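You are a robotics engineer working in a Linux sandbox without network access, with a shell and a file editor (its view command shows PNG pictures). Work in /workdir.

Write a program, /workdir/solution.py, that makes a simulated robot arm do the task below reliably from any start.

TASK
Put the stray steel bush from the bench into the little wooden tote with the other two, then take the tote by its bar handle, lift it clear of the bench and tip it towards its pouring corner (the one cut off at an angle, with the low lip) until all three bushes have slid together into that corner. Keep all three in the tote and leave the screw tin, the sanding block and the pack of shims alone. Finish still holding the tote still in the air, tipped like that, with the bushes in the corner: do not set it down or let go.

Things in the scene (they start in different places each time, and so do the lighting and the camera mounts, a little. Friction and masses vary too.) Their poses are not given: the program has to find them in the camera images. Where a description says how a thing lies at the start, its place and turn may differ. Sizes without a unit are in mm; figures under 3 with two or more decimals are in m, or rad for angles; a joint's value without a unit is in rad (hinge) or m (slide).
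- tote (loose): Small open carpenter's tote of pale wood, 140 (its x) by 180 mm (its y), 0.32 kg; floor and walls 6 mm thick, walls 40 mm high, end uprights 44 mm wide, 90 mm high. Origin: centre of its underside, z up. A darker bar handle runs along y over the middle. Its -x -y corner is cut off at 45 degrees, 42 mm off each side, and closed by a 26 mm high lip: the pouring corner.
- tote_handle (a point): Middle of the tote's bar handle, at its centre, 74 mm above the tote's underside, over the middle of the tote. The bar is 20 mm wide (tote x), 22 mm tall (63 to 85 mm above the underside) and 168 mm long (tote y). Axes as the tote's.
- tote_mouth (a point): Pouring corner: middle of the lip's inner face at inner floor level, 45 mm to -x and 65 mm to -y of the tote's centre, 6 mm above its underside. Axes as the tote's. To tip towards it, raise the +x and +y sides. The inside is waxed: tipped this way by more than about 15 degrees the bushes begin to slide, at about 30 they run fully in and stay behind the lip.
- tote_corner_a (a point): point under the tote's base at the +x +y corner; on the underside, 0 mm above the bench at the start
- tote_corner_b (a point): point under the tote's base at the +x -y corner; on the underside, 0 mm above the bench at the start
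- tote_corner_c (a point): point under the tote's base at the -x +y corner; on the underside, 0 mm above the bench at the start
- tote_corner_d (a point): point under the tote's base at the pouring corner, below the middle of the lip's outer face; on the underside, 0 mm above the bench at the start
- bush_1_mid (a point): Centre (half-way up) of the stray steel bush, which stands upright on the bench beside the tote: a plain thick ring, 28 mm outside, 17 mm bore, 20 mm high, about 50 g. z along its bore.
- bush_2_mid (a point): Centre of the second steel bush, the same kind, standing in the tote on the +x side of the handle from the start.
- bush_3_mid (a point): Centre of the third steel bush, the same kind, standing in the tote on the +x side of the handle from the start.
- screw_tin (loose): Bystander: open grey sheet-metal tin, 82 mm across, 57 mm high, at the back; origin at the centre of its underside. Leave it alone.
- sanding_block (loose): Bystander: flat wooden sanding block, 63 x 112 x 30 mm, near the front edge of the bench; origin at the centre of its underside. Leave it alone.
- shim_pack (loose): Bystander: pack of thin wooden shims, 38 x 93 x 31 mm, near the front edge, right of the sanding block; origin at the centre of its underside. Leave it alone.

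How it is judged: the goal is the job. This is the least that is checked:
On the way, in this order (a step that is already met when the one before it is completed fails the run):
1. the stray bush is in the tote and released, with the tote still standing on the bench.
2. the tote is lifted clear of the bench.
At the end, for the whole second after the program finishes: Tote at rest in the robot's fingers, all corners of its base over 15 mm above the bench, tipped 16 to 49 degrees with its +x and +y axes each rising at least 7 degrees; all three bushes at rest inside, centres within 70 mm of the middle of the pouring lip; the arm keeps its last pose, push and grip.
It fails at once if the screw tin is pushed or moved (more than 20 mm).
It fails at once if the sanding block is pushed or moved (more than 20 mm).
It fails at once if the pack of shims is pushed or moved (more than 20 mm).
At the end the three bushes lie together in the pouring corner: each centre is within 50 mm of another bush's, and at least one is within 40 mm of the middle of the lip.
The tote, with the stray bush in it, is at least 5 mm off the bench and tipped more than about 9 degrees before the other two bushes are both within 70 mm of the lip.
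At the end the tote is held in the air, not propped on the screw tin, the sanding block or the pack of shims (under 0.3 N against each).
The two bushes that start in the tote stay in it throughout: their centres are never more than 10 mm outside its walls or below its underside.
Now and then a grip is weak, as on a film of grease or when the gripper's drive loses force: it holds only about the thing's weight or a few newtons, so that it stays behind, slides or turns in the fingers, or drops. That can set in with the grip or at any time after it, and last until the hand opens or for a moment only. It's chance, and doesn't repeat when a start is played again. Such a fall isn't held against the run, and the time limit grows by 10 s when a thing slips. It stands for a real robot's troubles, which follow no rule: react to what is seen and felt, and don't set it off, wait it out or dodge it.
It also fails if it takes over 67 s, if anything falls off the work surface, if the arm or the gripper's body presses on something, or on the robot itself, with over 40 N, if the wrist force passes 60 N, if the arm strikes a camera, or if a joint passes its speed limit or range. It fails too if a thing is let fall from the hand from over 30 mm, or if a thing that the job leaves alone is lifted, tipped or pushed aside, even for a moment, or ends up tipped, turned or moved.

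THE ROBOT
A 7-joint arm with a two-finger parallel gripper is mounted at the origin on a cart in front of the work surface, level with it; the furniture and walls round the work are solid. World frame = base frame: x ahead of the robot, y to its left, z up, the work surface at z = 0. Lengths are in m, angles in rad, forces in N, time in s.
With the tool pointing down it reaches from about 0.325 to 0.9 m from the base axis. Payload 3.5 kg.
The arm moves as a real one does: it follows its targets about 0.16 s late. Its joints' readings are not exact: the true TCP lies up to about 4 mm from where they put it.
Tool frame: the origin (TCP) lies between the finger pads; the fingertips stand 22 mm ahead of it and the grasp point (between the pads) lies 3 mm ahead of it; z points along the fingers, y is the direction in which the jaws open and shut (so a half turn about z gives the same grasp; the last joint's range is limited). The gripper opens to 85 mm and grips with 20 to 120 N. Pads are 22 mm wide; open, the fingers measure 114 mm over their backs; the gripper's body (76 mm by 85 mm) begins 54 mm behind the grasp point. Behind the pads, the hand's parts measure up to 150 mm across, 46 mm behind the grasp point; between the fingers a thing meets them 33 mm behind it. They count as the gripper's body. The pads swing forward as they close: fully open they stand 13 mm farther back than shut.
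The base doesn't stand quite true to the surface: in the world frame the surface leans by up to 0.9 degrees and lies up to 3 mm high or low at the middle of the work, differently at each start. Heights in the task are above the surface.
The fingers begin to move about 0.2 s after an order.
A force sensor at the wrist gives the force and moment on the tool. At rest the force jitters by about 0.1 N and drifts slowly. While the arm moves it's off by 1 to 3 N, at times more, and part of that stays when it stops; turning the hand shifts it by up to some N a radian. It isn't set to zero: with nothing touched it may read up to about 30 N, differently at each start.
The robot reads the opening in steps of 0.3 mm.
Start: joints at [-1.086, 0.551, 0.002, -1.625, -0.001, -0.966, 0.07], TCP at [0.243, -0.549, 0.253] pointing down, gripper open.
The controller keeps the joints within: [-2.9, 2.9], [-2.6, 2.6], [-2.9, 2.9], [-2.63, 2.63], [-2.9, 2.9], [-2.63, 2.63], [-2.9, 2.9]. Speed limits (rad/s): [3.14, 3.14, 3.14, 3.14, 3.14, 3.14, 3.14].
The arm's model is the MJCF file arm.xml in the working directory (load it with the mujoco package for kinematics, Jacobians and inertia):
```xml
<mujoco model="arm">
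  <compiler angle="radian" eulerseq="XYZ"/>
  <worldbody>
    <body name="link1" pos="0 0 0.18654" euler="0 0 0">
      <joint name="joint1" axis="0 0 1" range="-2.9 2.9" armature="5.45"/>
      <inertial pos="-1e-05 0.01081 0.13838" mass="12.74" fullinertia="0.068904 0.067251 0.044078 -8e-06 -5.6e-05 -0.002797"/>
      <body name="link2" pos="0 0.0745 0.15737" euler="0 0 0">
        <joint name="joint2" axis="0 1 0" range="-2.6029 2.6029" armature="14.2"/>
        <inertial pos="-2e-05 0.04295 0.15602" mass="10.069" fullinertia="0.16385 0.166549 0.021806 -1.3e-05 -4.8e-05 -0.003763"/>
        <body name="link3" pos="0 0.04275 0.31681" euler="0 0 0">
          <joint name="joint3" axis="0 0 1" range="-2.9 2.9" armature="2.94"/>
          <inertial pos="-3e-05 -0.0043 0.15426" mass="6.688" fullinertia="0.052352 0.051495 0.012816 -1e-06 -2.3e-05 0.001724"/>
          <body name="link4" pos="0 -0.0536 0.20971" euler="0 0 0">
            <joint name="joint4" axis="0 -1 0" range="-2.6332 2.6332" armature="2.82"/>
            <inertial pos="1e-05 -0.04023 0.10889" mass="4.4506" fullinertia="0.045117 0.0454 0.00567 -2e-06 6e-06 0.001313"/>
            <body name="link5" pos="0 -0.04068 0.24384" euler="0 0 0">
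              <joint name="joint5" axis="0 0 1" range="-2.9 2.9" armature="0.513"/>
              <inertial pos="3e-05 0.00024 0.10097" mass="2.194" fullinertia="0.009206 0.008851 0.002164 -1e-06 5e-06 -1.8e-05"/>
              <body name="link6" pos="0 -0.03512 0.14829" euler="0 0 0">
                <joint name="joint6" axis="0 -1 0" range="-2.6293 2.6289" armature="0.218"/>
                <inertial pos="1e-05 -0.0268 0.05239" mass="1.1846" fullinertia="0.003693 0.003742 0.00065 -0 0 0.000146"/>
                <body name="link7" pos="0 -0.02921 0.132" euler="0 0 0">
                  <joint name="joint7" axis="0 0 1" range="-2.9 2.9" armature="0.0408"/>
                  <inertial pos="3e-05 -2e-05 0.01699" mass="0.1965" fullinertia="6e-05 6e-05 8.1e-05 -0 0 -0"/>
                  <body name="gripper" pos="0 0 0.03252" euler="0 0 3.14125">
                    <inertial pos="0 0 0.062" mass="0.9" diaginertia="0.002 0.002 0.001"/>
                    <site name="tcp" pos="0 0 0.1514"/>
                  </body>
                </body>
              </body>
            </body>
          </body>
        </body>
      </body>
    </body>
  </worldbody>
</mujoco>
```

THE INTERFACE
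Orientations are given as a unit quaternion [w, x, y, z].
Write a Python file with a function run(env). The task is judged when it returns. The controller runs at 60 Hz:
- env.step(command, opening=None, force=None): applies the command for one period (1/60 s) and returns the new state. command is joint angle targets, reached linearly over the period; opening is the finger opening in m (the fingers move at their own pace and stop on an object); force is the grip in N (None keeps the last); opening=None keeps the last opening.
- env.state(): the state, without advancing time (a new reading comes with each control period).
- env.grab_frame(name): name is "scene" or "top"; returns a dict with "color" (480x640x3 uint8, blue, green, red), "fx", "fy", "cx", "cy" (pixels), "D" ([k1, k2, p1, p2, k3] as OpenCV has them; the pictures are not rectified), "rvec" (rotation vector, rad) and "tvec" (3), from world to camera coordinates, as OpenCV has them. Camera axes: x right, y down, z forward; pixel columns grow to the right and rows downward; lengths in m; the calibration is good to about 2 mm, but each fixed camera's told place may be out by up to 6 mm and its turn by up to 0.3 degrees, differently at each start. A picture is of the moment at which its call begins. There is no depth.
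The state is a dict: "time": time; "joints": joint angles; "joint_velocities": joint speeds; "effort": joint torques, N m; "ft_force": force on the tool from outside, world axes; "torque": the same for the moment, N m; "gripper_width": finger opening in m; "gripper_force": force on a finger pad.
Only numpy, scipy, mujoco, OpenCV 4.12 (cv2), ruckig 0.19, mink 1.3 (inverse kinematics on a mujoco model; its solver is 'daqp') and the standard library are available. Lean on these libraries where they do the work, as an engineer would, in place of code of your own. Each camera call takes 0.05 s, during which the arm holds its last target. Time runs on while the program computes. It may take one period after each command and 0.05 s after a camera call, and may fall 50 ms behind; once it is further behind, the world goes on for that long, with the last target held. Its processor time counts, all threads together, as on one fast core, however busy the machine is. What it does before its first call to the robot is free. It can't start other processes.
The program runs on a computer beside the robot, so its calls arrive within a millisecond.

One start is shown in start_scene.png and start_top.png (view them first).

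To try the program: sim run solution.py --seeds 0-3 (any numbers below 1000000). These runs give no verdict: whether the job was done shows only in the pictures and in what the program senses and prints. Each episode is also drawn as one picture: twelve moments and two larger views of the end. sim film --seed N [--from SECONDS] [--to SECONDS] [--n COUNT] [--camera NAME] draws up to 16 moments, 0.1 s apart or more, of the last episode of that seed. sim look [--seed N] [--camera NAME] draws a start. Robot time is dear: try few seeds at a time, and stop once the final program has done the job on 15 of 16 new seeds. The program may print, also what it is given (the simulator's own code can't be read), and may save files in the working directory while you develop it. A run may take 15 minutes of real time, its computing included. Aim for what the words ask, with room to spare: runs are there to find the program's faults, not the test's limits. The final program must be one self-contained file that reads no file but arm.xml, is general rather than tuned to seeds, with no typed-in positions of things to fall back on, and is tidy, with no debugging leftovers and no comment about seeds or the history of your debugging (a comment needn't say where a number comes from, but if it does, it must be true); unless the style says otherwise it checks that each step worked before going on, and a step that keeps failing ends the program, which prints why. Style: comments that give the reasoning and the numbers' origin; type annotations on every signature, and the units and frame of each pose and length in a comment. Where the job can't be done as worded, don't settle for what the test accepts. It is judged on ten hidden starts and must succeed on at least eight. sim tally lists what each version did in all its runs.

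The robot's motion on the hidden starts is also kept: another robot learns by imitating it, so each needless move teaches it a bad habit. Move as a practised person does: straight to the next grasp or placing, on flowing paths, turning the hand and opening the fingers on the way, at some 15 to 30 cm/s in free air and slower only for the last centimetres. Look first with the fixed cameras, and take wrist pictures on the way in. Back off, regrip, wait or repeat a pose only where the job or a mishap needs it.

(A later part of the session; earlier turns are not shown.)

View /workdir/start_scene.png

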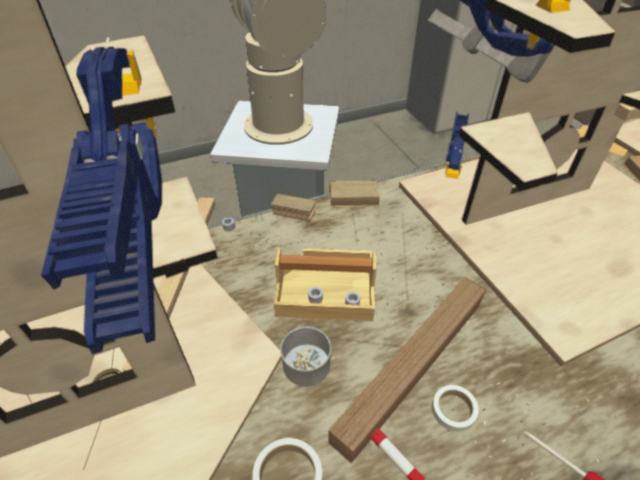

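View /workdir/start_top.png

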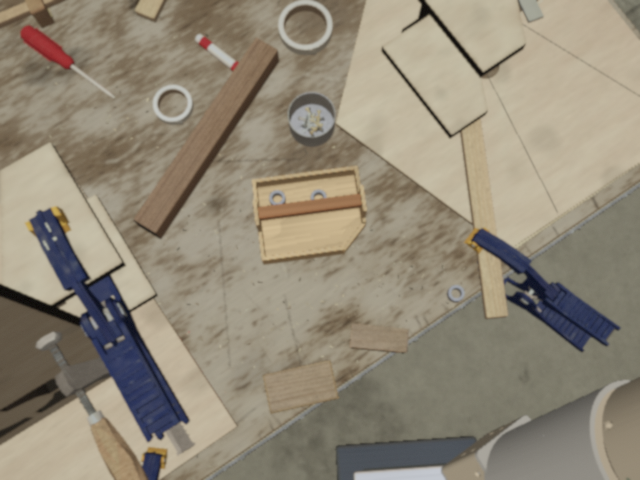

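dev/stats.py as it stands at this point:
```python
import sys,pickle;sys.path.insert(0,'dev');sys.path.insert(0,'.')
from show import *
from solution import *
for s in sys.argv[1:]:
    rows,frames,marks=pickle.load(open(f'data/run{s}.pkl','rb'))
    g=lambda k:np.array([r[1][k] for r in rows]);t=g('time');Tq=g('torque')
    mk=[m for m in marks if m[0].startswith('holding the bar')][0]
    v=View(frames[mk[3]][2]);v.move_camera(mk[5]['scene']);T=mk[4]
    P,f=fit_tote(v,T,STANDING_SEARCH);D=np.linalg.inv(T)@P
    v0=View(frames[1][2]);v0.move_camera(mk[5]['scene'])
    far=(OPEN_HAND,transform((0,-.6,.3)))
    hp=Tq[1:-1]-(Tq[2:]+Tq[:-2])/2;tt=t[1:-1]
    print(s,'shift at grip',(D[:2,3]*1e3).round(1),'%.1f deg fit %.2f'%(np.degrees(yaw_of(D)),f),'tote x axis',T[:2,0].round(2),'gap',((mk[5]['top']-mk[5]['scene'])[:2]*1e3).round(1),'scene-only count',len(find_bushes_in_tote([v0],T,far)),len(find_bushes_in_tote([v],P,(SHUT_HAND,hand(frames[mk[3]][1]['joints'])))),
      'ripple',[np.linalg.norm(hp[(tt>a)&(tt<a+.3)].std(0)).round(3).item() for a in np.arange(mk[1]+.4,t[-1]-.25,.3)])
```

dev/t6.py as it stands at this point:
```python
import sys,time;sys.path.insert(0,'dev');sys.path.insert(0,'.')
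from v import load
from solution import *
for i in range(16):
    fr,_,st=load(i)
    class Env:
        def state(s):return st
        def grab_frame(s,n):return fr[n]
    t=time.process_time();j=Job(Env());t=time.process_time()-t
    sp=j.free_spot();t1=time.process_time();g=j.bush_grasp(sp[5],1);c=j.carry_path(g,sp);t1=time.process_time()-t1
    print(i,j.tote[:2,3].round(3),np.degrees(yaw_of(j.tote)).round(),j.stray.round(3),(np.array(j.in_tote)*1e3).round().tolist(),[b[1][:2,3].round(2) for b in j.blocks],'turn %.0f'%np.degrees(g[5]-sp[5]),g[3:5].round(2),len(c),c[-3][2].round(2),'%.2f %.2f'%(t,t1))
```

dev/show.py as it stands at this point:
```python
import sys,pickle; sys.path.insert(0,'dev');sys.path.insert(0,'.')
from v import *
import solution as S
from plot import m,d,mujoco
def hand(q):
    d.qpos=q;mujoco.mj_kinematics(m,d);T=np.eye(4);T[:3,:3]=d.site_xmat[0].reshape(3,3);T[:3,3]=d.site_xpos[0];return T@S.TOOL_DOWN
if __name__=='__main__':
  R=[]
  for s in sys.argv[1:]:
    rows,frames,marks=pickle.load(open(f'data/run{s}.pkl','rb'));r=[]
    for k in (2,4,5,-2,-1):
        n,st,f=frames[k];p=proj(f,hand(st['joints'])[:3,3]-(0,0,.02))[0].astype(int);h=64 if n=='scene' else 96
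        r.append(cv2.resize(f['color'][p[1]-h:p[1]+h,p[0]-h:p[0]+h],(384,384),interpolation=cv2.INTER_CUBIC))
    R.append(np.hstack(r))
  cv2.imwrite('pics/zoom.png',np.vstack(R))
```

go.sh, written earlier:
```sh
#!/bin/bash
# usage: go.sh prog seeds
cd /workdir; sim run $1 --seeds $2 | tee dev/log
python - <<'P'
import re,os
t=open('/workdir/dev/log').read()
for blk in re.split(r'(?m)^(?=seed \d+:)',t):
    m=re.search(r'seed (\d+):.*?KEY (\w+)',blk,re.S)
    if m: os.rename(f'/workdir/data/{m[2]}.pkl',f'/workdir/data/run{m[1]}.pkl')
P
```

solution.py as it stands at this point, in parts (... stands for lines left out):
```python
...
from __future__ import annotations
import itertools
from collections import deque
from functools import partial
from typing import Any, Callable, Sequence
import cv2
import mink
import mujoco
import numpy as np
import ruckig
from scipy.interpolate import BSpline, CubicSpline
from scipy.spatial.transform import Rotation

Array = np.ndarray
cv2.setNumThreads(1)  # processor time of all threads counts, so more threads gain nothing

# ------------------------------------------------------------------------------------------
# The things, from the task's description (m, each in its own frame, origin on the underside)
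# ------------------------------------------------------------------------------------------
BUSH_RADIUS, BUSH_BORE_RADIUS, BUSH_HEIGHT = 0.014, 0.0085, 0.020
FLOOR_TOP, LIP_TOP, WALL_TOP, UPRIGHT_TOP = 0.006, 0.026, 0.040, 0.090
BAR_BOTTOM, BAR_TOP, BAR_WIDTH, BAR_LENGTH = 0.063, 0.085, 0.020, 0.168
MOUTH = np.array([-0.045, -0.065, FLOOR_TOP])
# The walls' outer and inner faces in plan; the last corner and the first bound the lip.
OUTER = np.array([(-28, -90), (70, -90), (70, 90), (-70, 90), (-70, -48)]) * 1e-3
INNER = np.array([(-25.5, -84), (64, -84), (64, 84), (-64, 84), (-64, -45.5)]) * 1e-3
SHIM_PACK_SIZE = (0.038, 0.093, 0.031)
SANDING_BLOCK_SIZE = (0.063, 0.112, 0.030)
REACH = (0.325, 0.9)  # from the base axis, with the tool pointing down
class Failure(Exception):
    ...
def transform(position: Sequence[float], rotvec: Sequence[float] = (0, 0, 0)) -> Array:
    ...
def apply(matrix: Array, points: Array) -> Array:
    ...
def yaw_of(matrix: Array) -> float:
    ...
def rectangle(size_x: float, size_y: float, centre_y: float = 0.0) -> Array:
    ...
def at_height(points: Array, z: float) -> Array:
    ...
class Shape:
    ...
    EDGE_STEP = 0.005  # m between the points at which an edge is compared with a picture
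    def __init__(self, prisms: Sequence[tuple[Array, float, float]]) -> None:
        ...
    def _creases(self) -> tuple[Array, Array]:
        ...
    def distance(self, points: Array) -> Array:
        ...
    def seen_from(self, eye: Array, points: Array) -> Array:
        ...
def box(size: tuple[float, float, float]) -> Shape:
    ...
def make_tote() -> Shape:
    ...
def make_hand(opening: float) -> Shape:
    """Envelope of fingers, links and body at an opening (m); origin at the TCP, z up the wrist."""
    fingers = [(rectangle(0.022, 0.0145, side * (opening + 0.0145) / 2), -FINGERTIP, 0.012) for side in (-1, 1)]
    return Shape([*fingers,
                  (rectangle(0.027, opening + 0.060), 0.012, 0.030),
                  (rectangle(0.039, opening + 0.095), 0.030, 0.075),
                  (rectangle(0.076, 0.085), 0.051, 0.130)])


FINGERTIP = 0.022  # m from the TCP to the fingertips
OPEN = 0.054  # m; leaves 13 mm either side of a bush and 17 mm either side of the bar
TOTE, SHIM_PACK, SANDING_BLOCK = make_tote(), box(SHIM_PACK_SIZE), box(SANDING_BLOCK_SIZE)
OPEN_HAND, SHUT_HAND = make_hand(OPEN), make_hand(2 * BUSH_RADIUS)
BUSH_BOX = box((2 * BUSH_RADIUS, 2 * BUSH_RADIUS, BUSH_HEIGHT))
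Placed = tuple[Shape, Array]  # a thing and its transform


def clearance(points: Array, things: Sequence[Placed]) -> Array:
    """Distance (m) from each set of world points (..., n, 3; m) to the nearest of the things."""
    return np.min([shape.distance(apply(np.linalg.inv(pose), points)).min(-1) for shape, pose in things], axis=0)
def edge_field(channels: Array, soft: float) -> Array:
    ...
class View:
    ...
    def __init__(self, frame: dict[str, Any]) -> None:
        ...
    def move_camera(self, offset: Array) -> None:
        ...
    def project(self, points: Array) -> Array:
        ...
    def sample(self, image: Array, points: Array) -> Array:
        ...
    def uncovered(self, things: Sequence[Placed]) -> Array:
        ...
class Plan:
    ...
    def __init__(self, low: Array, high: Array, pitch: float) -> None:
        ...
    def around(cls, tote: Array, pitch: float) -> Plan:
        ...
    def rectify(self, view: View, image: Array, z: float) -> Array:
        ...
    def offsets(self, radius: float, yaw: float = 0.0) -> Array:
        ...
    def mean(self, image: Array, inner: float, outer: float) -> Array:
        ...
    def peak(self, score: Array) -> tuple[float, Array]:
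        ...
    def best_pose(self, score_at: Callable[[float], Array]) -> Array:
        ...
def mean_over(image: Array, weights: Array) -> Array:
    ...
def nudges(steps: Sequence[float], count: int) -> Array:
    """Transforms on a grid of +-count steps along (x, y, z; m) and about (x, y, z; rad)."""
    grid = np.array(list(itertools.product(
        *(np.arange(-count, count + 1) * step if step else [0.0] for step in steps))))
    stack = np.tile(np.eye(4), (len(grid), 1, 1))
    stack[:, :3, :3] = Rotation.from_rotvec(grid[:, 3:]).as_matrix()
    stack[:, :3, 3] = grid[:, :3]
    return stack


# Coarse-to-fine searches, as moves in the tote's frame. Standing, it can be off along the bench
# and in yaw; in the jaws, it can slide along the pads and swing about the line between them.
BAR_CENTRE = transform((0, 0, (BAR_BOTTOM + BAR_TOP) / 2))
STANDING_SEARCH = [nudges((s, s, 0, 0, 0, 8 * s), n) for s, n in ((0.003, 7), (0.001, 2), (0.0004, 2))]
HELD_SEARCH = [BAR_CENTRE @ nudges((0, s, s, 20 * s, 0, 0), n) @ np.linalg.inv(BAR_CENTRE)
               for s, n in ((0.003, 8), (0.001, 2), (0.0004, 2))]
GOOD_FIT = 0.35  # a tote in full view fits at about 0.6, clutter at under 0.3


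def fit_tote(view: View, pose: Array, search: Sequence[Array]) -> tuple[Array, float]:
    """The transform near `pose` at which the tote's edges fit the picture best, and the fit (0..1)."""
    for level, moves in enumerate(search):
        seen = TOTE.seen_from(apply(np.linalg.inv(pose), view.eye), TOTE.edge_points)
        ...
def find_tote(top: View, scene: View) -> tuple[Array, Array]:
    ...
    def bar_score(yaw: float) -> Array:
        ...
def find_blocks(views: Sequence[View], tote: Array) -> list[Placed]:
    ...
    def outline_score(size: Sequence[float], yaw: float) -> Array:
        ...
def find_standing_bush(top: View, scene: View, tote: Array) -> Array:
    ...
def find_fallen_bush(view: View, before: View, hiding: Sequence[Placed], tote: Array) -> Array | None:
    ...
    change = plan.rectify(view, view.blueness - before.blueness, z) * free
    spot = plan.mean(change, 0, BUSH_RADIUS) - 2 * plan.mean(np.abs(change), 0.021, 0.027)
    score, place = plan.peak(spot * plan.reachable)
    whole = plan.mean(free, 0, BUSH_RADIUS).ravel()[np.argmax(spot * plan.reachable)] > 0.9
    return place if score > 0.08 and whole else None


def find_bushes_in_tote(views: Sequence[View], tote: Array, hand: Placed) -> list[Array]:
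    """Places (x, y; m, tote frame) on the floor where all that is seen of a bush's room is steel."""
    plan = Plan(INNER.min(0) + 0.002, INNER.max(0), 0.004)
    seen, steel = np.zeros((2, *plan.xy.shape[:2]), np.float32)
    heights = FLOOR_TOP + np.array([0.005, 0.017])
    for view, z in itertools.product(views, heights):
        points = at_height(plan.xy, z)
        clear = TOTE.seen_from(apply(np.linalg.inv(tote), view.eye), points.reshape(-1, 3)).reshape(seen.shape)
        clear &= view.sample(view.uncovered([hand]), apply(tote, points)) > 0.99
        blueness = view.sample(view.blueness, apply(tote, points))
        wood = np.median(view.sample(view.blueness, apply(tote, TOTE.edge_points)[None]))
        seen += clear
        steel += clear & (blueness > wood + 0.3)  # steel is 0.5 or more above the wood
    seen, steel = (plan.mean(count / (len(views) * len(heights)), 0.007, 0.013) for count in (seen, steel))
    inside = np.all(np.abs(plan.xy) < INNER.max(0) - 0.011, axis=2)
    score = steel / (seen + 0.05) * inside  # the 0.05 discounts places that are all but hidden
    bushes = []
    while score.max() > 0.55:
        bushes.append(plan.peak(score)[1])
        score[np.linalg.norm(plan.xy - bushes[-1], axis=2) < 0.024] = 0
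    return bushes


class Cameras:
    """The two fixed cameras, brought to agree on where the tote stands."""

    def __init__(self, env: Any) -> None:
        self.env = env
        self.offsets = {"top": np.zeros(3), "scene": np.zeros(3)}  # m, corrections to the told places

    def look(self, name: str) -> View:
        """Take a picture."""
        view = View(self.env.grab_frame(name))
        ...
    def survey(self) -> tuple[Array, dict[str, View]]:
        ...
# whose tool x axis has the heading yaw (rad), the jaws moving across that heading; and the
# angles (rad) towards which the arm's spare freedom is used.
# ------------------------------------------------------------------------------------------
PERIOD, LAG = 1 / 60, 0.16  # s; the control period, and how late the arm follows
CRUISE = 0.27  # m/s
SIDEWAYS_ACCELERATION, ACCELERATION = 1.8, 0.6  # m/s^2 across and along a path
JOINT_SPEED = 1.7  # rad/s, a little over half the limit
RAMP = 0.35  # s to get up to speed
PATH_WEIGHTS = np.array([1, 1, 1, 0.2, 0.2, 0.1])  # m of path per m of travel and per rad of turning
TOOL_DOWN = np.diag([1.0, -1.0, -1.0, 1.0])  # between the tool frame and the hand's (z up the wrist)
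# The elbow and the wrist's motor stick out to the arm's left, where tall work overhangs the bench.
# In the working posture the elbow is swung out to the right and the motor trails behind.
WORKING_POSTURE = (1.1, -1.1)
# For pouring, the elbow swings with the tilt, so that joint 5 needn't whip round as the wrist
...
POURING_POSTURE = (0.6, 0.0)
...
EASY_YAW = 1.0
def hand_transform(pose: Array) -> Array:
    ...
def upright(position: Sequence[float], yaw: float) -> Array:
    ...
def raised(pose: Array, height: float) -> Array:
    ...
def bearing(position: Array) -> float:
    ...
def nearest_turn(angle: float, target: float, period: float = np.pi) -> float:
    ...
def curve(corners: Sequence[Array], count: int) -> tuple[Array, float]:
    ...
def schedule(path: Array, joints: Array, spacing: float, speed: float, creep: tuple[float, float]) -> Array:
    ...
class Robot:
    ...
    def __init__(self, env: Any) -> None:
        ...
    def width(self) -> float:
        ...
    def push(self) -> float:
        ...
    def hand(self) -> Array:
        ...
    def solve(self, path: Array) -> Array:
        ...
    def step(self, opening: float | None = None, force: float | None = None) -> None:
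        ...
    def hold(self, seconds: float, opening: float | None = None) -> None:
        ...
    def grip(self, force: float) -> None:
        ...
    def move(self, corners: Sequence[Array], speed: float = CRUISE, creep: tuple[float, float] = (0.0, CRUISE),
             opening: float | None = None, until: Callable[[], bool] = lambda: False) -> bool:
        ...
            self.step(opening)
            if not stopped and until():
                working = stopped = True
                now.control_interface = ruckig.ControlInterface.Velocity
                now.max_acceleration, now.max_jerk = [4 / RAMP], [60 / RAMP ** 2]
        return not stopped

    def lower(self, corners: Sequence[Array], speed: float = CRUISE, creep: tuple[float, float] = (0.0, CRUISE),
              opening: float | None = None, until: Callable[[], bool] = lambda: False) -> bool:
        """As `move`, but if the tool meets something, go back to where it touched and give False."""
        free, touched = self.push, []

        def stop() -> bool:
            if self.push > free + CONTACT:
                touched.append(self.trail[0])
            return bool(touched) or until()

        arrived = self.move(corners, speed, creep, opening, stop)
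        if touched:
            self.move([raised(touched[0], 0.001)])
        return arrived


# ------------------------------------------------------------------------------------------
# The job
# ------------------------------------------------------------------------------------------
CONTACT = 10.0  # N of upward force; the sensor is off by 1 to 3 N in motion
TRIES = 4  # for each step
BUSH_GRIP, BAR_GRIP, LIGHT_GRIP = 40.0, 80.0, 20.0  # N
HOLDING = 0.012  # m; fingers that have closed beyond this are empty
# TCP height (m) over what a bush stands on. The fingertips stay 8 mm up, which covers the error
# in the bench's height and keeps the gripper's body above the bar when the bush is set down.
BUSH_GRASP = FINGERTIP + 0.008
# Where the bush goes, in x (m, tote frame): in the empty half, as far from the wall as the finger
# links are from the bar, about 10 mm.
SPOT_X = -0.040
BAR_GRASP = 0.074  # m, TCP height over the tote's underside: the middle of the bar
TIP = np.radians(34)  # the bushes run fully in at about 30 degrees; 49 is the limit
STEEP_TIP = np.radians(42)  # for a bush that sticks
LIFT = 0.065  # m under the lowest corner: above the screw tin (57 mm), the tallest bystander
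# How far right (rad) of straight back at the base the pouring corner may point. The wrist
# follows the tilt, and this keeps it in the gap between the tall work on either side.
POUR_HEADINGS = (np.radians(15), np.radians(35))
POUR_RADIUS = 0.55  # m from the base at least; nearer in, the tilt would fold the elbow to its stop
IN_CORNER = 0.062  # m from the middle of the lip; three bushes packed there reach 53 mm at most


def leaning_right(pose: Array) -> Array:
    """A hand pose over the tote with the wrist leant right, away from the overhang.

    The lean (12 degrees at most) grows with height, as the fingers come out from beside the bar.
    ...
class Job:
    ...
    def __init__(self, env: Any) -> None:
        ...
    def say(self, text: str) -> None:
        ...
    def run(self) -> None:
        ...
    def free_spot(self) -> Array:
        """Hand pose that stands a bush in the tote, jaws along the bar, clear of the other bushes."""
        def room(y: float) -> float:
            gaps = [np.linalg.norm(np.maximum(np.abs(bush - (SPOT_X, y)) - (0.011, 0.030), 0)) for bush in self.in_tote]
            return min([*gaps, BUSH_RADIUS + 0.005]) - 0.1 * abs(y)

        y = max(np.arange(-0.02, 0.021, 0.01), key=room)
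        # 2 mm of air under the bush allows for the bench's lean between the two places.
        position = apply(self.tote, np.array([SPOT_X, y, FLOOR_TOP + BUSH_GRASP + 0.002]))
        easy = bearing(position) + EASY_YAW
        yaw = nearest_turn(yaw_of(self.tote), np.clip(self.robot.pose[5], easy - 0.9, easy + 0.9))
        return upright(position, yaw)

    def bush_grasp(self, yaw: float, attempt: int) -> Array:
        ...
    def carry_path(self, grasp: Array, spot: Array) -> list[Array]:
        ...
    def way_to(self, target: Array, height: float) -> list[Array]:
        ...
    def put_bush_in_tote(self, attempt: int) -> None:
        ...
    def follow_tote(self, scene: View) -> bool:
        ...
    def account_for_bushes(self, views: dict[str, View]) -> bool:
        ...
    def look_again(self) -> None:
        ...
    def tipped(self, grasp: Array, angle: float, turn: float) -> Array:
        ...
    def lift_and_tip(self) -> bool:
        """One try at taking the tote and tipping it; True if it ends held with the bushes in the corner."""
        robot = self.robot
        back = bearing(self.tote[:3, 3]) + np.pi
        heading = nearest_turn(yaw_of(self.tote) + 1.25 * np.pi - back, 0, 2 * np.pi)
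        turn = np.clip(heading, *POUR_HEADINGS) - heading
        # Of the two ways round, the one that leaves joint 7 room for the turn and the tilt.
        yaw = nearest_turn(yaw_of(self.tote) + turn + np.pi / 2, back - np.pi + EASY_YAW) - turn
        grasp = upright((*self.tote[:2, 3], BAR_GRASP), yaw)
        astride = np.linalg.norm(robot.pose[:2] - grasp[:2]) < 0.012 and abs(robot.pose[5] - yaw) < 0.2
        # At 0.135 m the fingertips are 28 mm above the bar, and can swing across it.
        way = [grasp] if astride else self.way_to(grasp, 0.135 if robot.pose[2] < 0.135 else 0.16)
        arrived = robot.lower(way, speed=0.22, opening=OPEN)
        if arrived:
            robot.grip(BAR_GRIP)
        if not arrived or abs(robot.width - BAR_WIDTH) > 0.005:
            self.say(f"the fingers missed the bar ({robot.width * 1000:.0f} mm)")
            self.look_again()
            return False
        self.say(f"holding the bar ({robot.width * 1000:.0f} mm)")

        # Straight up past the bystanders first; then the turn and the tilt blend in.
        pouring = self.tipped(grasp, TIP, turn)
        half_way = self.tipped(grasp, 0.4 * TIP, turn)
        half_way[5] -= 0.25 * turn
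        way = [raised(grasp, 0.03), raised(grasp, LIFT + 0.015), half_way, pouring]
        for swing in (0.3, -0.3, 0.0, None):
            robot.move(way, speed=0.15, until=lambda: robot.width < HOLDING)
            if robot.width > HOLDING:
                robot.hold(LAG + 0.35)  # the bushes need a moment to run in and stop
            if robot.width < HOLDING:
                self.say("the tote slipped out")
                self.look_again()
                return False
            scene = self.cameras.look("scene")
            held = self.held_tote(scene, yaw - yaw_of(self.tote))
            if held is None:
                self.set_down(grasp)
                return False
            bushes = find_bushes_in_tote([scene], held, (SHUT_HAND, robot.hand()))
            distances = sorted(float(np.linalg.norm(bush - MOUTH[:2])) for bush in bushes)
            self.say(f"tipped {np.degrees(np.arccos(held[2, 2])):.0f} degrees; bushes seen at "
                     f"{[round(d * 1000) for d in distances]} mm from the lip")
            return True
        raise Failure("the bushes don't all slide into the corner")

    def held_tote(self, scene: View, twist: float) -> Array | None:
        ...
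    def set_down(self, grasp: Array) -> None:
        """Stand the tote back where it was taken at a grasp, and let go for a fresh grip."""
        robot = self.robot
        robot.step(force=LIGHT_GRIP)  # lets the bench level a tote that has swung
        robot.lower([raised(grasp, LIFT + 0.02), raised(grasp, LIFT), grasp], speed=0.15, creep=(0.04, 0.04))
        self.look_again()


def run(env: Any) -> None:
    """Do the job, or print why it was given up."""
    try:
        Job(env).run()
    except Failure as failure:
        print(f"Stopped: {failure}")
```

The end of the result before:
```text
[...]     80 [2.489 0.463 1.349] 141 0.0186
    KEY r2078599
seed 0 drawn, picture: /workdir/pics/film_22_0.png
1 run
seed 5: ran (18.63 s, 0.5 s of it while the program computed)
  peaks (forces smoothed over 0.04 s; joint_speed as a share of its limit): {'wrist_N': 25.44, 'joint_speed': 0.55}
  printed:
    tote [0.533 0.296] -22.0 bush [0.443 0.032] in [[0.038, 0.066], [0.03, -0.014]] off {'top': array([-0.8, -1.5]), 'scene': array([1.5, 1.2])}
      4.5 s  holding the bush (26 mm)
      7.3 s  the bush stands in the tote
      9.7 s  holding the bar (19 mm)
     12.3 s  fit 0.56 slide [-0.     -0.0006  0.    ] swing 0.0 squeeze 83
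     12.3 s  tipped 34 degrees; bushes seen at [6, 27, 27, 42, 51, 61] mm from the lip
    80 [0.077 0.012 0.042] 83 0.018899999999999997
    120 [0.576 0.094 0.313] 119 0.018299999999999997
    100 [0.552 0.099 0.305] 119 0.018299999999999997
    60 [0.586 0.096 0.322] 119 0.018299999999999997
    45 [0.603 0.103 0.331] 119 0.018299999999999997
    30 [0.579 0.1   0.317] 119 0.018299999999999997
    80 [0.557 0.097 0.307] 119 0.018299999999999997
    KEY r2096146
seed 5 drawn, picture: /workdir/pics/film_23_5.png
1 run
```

```bash
cd /workdir; python - <<'E'
s=open('solution.py').read()
def rep(a,b):
    global s
    assert s.count(a)==1,a
    s=s.replace(a,b)
def between(a,b,new):
    global s
    i=s.index(a);j=s.index(b,i);s=s[:i]+new+s[j:]
rep("(rectangle(0.076, 0.085), 0.051, 0.130)])","(rectangle(0.076, 0.085), 0.051, 0.300)])")
rep("Envelope of fingers, links and body at","Envelope of fingers, links, body and wrist at")
between("def find_bushes_in_tote","class Cameras",'''def find_bushes_in_tote(views: Sequence[View], tote: Array, hand: Placed) -> list[Array]:
    """Places (x, y; m, tote frame) on the floor where what is seen of a bush's room is steel."""
    plan = Plan(INNER.min(0) + 0.002, INNER.max(0), 0.004)
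    inside = np.all(np.abs(plan.xy) < INNER.max(0) - 0.011, axis=2)
    layers = []  # per view and height: the world points, and a vote of +1 (steel), -2 (wood) or 0 (hidden)
    for view, z in itertools.product(views, FLOOR_TOP + np.array([0.005, 0.017])):
        points = at_height(plan.xy, z)
        seen = TOTE.seen_from(apply(np.linalg.inv(tote), view.eye), points.reshape(-1, 3)).reshape(inside.shape)
        wood = np.median(view.sample(view.blueness, apply(tote, TOTE.edge_points)[None]))
        steel = view.sample(view.blueness, apply(tote, points)) > wood + 0.3
        layers.append((view, apply(tote, points), np.where(steel, 1, -2) * seen))
    # Each bush found covers its own pixels, so that they can't vote for another along the same rays.
    bushes, covering = [], [hand]
    while len(bushes) < 4:
        masks = {view: view.uncovered(covering) for view in views}
        votes = np.mean([vote * view.sample(masks[view], points) for view, points, vote in layers], axis=0)
        score = plan.mean(votes, 0.007, 0.013) * inside
        for bush in bushes:
            score[np.linalg.norm(plan.xy - bush, axis=2) < 0.022] = 0
        support, place = plan.peak(score)
        if support < 0.12:
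            break
        bushes.append(place)
        covering.append((BUSH, tote @ transform((*place, FLOOR_TOP))))
    return bushes


''')
rep("BUSH_BOX = box((2 * BUSH_RADIUS, 2 * BUSH_RADIUS, BUSH_HEIGHT))","BUSH = Shape([(BUSH_RADIUS * np.array([(np.cos(a), np.sin(a)) for a in np.arange(12) * np.pi / 6]), 0.0, BUSH_HEIGHT)])")
s=s.replace("BUSH_BOX","BUSH")
rep("BUSH_GRIP, BAR_GRIP, LIGHT_GRIP = 40.0, 80.0, 20.0  # N","""# Grips (N). The loaded tote weighs under 5 N; from about 80 N up it buzzes between the pads.
BUSH_GRIP, BAR_GRIP = 35.0, 45.0""")
rep("""        # 2 mm of air under the bush allows for the bench's lean between the two places.
        position = apply(self.tote, np.array([SPOT_X, y, FLOOR_TOP + BUSH_GRASP + 0.002]))""","""        # The bench's lean (0.9 degrees) makes up to 4 mm between the two places; the arm is stiff,
        # so that much air is left under the bush.
        position = apply(self.tote, np.array([SPOT_X, y, FLOOR_TOP + BUSH_GRASP + 0.004]))""")
between("    def lower(","# -----------",'''    def lower(self, corners: Sequence[Array], speed: float = CRUISE, creep: tuple[float, float] = (0.0, CRUISE),
              opening: float | None = None, until: Callable[[], bool] = lambda: False, limit: float = CONTACT) -> bool:
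        """As `move`, but if the upward force rises by `limit` (N), go back to where it did and give False."""
        recent, touched = deque(maxlen=round(0.5 / PERIOD)), []  # only recent forces, as the offset drifts

        def stop() -> bool:
            recent.append(self.push)
            if self.push > min(recent) + limit:
                touched.append(self.trail[0])
            return bool(touched) or until()

        arrived = self.move(corners, speed, creep, opening, stop)
        if touched:
            self.move([raised(touched[0], 0.001)])
        return arrived


''')
rep("CONTACT = 10.0  # N of upward force; the sensor is off by 1 to 3 N in motion\n","")
rep("RAMP = 0.35","CONTACT = 12.0  # N of upward force that count as a touch; the sensor is off by 1 to 3 N in motion\nRAMP = 0.35")
between("        for swing in (0.3","def run(env",'''        # Should a bush stick: steeper, then rocked to each side of the corner and back.
        steep = self.tipped(grasp, STEEP_TIP, turn)
        rocked = [steep + np.r_[0, 0, 0, 0, 0, side * 0.5, 0, 0] for side in (-1, 1)]
        for corners in (way, [steep], [*rocked, steep]):
            if robot.move(corners, speed=0.15, until=lambda: robot.width < HOLDING):
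                robot.hold(LAG + 0.35)  # the bushes need a moment to run in and stop
            if robot.width < HOLDING:
                self.say("the tote slipped out")
                self.look_again()
                return False
            views = [self.cameras.look(name) for name in ("scene", "top")]
            held, sag, sound = self.held_tote(views[0], yaw - yaw_of(self.tote))
            if not sound:
                self.set_down(grasp, sag)
                return False
            # The scene camera sees into the corner, the top camera the rest of the floor.
            bushes = find_bushes_in_tote(views, held, (SHUT_HAND, robot.hand()))
            distances = sorted(float(np.linalg.norm(bush - MOUTH[:2])) for bush in bushes)
            self.say(f"tipped {np.degrees(np.arccos(held[2, 2])):.0f} degrees; bushes seen "
                     f"{[round(distance * 1000) for distance in distances]} mm from the lip")
            if distances and distances[-1] < IN_CORNER:
                return True
        raise Failure("the bushes aren't all seen to slide into the corner")

    def held_tote(self, scene: View, twist: float) -> tuple[Array, float, bool]:
        """The held tote's transform, how far (m) it has sagged in the fingers, and whether the grip is sound.

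        `twist` (rad) is the hand's yaw in the tote's frame.
        """
        expected = self.robot.hand() @ transform((0, 0, -BAR_GRASP), (0, 0, -twist))
        pose, fit = fit_tote(scene, expected, HELD_SEARCH)
        slip = np.linalg.inv(expected @ BAR_CENTRE) @ pose @ BAR_CENTRE
        slide, swing = np.linalg.norm(slip[:3, 3]), Rotation.from_matrix(slip[:3, :3]).magnitude()
        squeeze = self.robot.state["gripper_force"]
        # Calibration errors alone look like up to about 8 mm of slide.
        sound = fit > GOOD_FIT and slide < 0.012 and swing < np.radians(5) and squeeze > BAR_GRIP / 2
        self.say(f"the grip is {'sound' if sound else 'not sound'}: slid {slide * 1000:.0f} mm, swung "
                 f"{np.degrees(swing):.0f} degrees, squeeze {squeeze:.0f} N, edge fit {fit:.2f}")
        return pose, max(-slip[2, 3], 0.0), sound

    def set_down(self, grasp: Array, sag: float) -> None:
        """Stand the tote, sagged by `sag` (m), back where it was taken, and let go for a fresh grip."""
        # If it has swung, one end lands first and the bench levels it, which takes some force.
        self.robot.lower([raised(grasp, LIFT + 0.03), raised(grasp, LIFT), raised(grasp, sag + 0.004)],
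                         speed=0.15, creep=(0.03, 0.04), limit=2 * CONTACT)
        self.look_again()


''')
rep("GOOD_FIT = 0.35  # a tote in full view fits at about 0.6, clutter at under 0.3","GOOD_FIT = 0.3  # the tote fits at 0.4 to 0.65, by the light and what the hand hides; clutter at about 0.2")
rep("IN_CORNER = 0.062  # m from the middle of the lip; three bushes packed there reach 53 mm at most","IN_CORNER = 0.065  # m from the middle of the lip: the second in a row along a wall is at 53 mm, a third at 81")
open('solution.py','w').write(s)
E
cat >> dev/stats.py <<'E'
    mk=[m for m in marks if m[0].startswith('tipped')][-1];vs=[]
    for n,st,f in frames[mk[3]:mk[3]+2]: v=View(f);v.move_camera(mk[5][n]);vs.append(v)
    H=hand(st['joints'])
    P,f=max((fit_tote(vs[0],H@transform((0,0,-.074),(0,0,a)),HELD_SEARCH) for a in(np.pi/2,-np.pi/2)),key=lambda x:x[1])
    print('    end',[(np.array(find_bushes_in_tote(w,P,(SHUT_HAND,H)))*1e3).round().tolist() for w in (vs,vs[:1])],'sd T',Tq[-15:].std(0).round(3))
E
python dev/stats.py 0 5 11 14 | cut -c1-170; python dev/t6.py | cut -c1-90
cat solution.py dev/wrap.txt > dev/x2.py; cat >> dev/x2.py <<'E'
_jr=Job.run
def jr(self):
    _jr(self);r=self.robot
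    for f in (45,55,65):
        T=[]
        for i in range(42):
            r.step(force=f);T.append(r.state['torque'])
        print(f,np.std(T[22:],0).round(3),round(r.state['gripper_force']),r.width)
Job.run=jr
E
dev/go.sh dev/x2.py 0;dev/go.sh dev/x2.py 5
```

```text
0 shift at grip [0.6 0.6] 0.3 deg fit 0.45 tote x axis [ 0.62 -0.78] gap [-16.    1.5] scene-only count 2 2 ripple [0.831, 0.042, 0.023, 0.025, 0.047, 0.103, 0.065, 0.049
    end [[[-50.0, -42.0], [-22.0, -70.0]], [[-50.0, -42.0], [-22.0, -70.0]]] sd T [2.473 0.458 1.324]
5 shift at grip [2.  0.6] 0.3 deg fit 0.55 tote x axis [ 0.93 -0.37] gap [-2.3 -2.7] scene-only count 2 2 ripple [0.163, 0.205, 0.179, 0.204, 0.237, 0.161, 0.197, 0.207, 
    end [[[-50.0, -38.0], [-22.0, -62.0]], [[-50.0, -38.0], [-22.0, -62.0]]] sd T [0.559 0.099 0.307]
11 shift at grip [-0.6  0.4] 0.0 deg fit 0.49 tote x axis [ 0.68 -0.74] gap [ 6.7 -1.5] scene-only count 2 2 ripple [0.016, 0.043, 0.017, 0.017, 0.049, 0.067, 0.024, 0.02
    end [[[-46.0, -38.0], [-22.0, -66.0]], [[-46.0, -38.0], [-22.0, -66.0]]] sd T [0.015 0.011 0.01 ]
14 shift at grip [ 4.6 -0. ] -0.2 deg fit 0.48 tote x axis [0.68 0.74] gap [ 3.4 -4.9] scene-only count 2 2 ripple [0.022, 0.031, 0.016, 0.021, 0.128, 0.034]
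    end [[[-30.0, -42.0], [-26.0, -70.0]], [[-30.0, -42.0], [-26.0, -70.0]]] sd T [0.008 0.008 0.006]
0 [0.529 0.272] -52.0 [0.466 0.102] [[38.0, -18.0], [42.0, 22.0]] [array([0.36, 0.11]), ar
1 [0.529 0.222] 45.0 [0.482 0.079] [[34.0, 54.0], [38.0, -54.0]] [array([0.39, 0.13]), arr
2 [0.533 0.267] -39.0 [0.519 0.107] [[34.0, 50.0], [34.0, -26.0]] [array([0.36, 0.13]), ar
3 [0.542 0.238] 13.0 [0.478 0.069] [] [array([0.39, 0.11]), array([0.32, 0.23])] turn 0 [-
4 [0.526 0.262] -34.0 [0.498 0.013] [[34.0, 54.0], [42.0, -34.0]] [array([0.35, 0.11]), ar
5 [0.533 0.296] -22.0 [0.443 0.032] [[38.0, 66.0], [30.0, -14.0]] [array([0.39, 0.1 ]), ar
6 [0.513 0.292] 10.0 [0.507 0.088] [[34.0, -42.0]] [array([0.38, 0.12]), array([0.32, 0.28
7 [0.523 0.282] -36.0 [0.428 0.057] [[34.0, 42.0], [42.0, -38.0]] [array([0.35, 0.11]), ar
8 [0.506 0.267] 35.0 [0.476 0.018] [[30.0, 30.0], [30.0, -34.0]] [array([0.36, 0.1 ]), arr
9 [0.519 0.282] 27.0 [0.542 0.041] [[30.0, -38.0], [30.0, 58.0]] [array([0.39, 0.1 ]), arr
10 [0.537 0.208] -33.0 [ 0.456 -0.014] [[38.0, 54.0], [34.0, -18.0]] [array([0.38, 0.14]),
11 [0.455 0.252] -47.0 [0.441 0.066] [[46.0, -30.0], [42.0, 34.0]] [array([0.35, 0.11]), a
12 [0.526 0.265] -39.0 [ 0.435 -0.011] [[30.0, 30.0], [46.0, -22.0]] [array([0.37, 0.14]),
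13 [0.502 0.236] 9.0 [0.461 0.028] [[38.0, 26.0], [46.0, -30.0]] [array([0.37, 0.11]), arr
14 [0.518 0.274] 48.0 [0.547 0.037] [[38.0, -34.0], [38.0, 54.0]] [array([0.4 , 0.13]), ar
15 [0.57  0.159] -21.0 [0.427 0.019] [[30.0, 50.0], [34.0, -34.0]] [array([0.45, 0.22]), a
seed 0: ran (15.63 s, 0.9 s of it while the program computed)
  peaks (forces smoothed over 0.04 s; joint_speed as a share of its limit): {'wrist_N': 8.23, 'joint_speed': 0.54}
  printed:
    tote [0.529 0.272] -52.0 bush [0.466 0.102] in [[0.038, -0.018], [0.042, 0.022]] off {'top': array([-5.6,  0.8]), 'scene': array([10.4, -0.7])}
      4.8 s  holding the bush (26 mm)
      7.6 s  the bush stands in the tote
      9.9 s  holding the bar (20 mm)
     10.8 s  the tote slipped out
     11.3 s  moving aside for the top camera
    Stopped: 2 bushes are seen in the tote and none on the bench
    KEY r2078599
seed 0 drawn, picture: /workdir/pics/film_24_0.png
1 run
seed 5: ran (15.86 s, 0.47 s of it while the program computed)
  peaks (forces smoothed over 0.04 s; joint_speed as a share of its limit): {'wrist_N': 10.51, 'joint_speed': 0.54}
  printed:
    tote [0.533 0.296] -22.0 bush [0.443 0.032] in [[0.038, 0.066], [0.03, -0.014]] off {'top': array([-0.8, -1.5]), 'scene': array([1.5, 1.2])}
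      4.5 s  holding the bush (26 mm)
      7.3 s  the bush stands in the tote
      9.7 s  holding the bar (20 mm)
     12.3 s  the grip is sound: slid 1 mm, swung 0 degrees, squeeze 46 N, edge fit 0.57
     12.3 s  tipped 34 degrees; bushes seen [23, 39] mm from the lip
    45 [0.006 0.005 0.007] 47 0.0195
    55 [0.007 0.008 0.006] 55 0.0192
    65 [0.006 0.006 0.006] 65 0.0192
    KEY r2096146
seed 5 drawn, picture: /workdir/pics/film_25_5.png
1 run
```

```bash
cd /workdir; cp data/run0.pkl data/runslip0.pkl; python dev/plot.py 0 >/dev/null; python - <<'E'
import sys,pickle;sys.path.insert(0,'dev');sys.path.insert(0,'.')
from show import *
from solution import *
rows,frames,marks=pickle.load(open('data/run0.pkl','rb'))
L=[(frames[k][2],marks[-1][4]) for k in(-3,-2,-1)]
for i in(3,6):
    fr=load(i)[0];T=find_tote(View(fr['top']),View(fr['scene']))[0];L+=[(fr['top'],T),(fr['scene'],T)]
a=[];b=[]
for f,T in L:
    v=View(f);p=v.project(T[:3,3]+(0,0,.03)).astype(int);c=lambda im:cv2.resize(im[p[1]-68:p[1]+68,p[0]-68:p[0]+68],(272,272),interpolation=cv2.INTER_NEAREST)
    wood=np.median(v.sample(v.blueness,apply(T,TOTE.edge_points)[None]));print(wood,(c(v.blueness)-wood).max())
    a.append(c(f['color']));b.append(cv2.applyColorMap(np.clip((c(v.blueness)-wood)*255/.6,0,255).astype(np.uint8),cv2.COLORMAP_JET))
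cv2.imwrite('pics/zoom.png',np.vstack([np.hstack(a),np.hstack(b)]))
E
```

View /workdir/pics/zoom.png

View /workdir/pics/plot.png

View /workdir/pics/film_24_0.png

```text
-0.5699365 0.517977
-0.43451613 0.417803
-0.570095 0.50320095
-0.40780628 0.40217245
-0.5654852 0.57838887
-0.33674383 0.37311125
-0.514797 0.56449676
```

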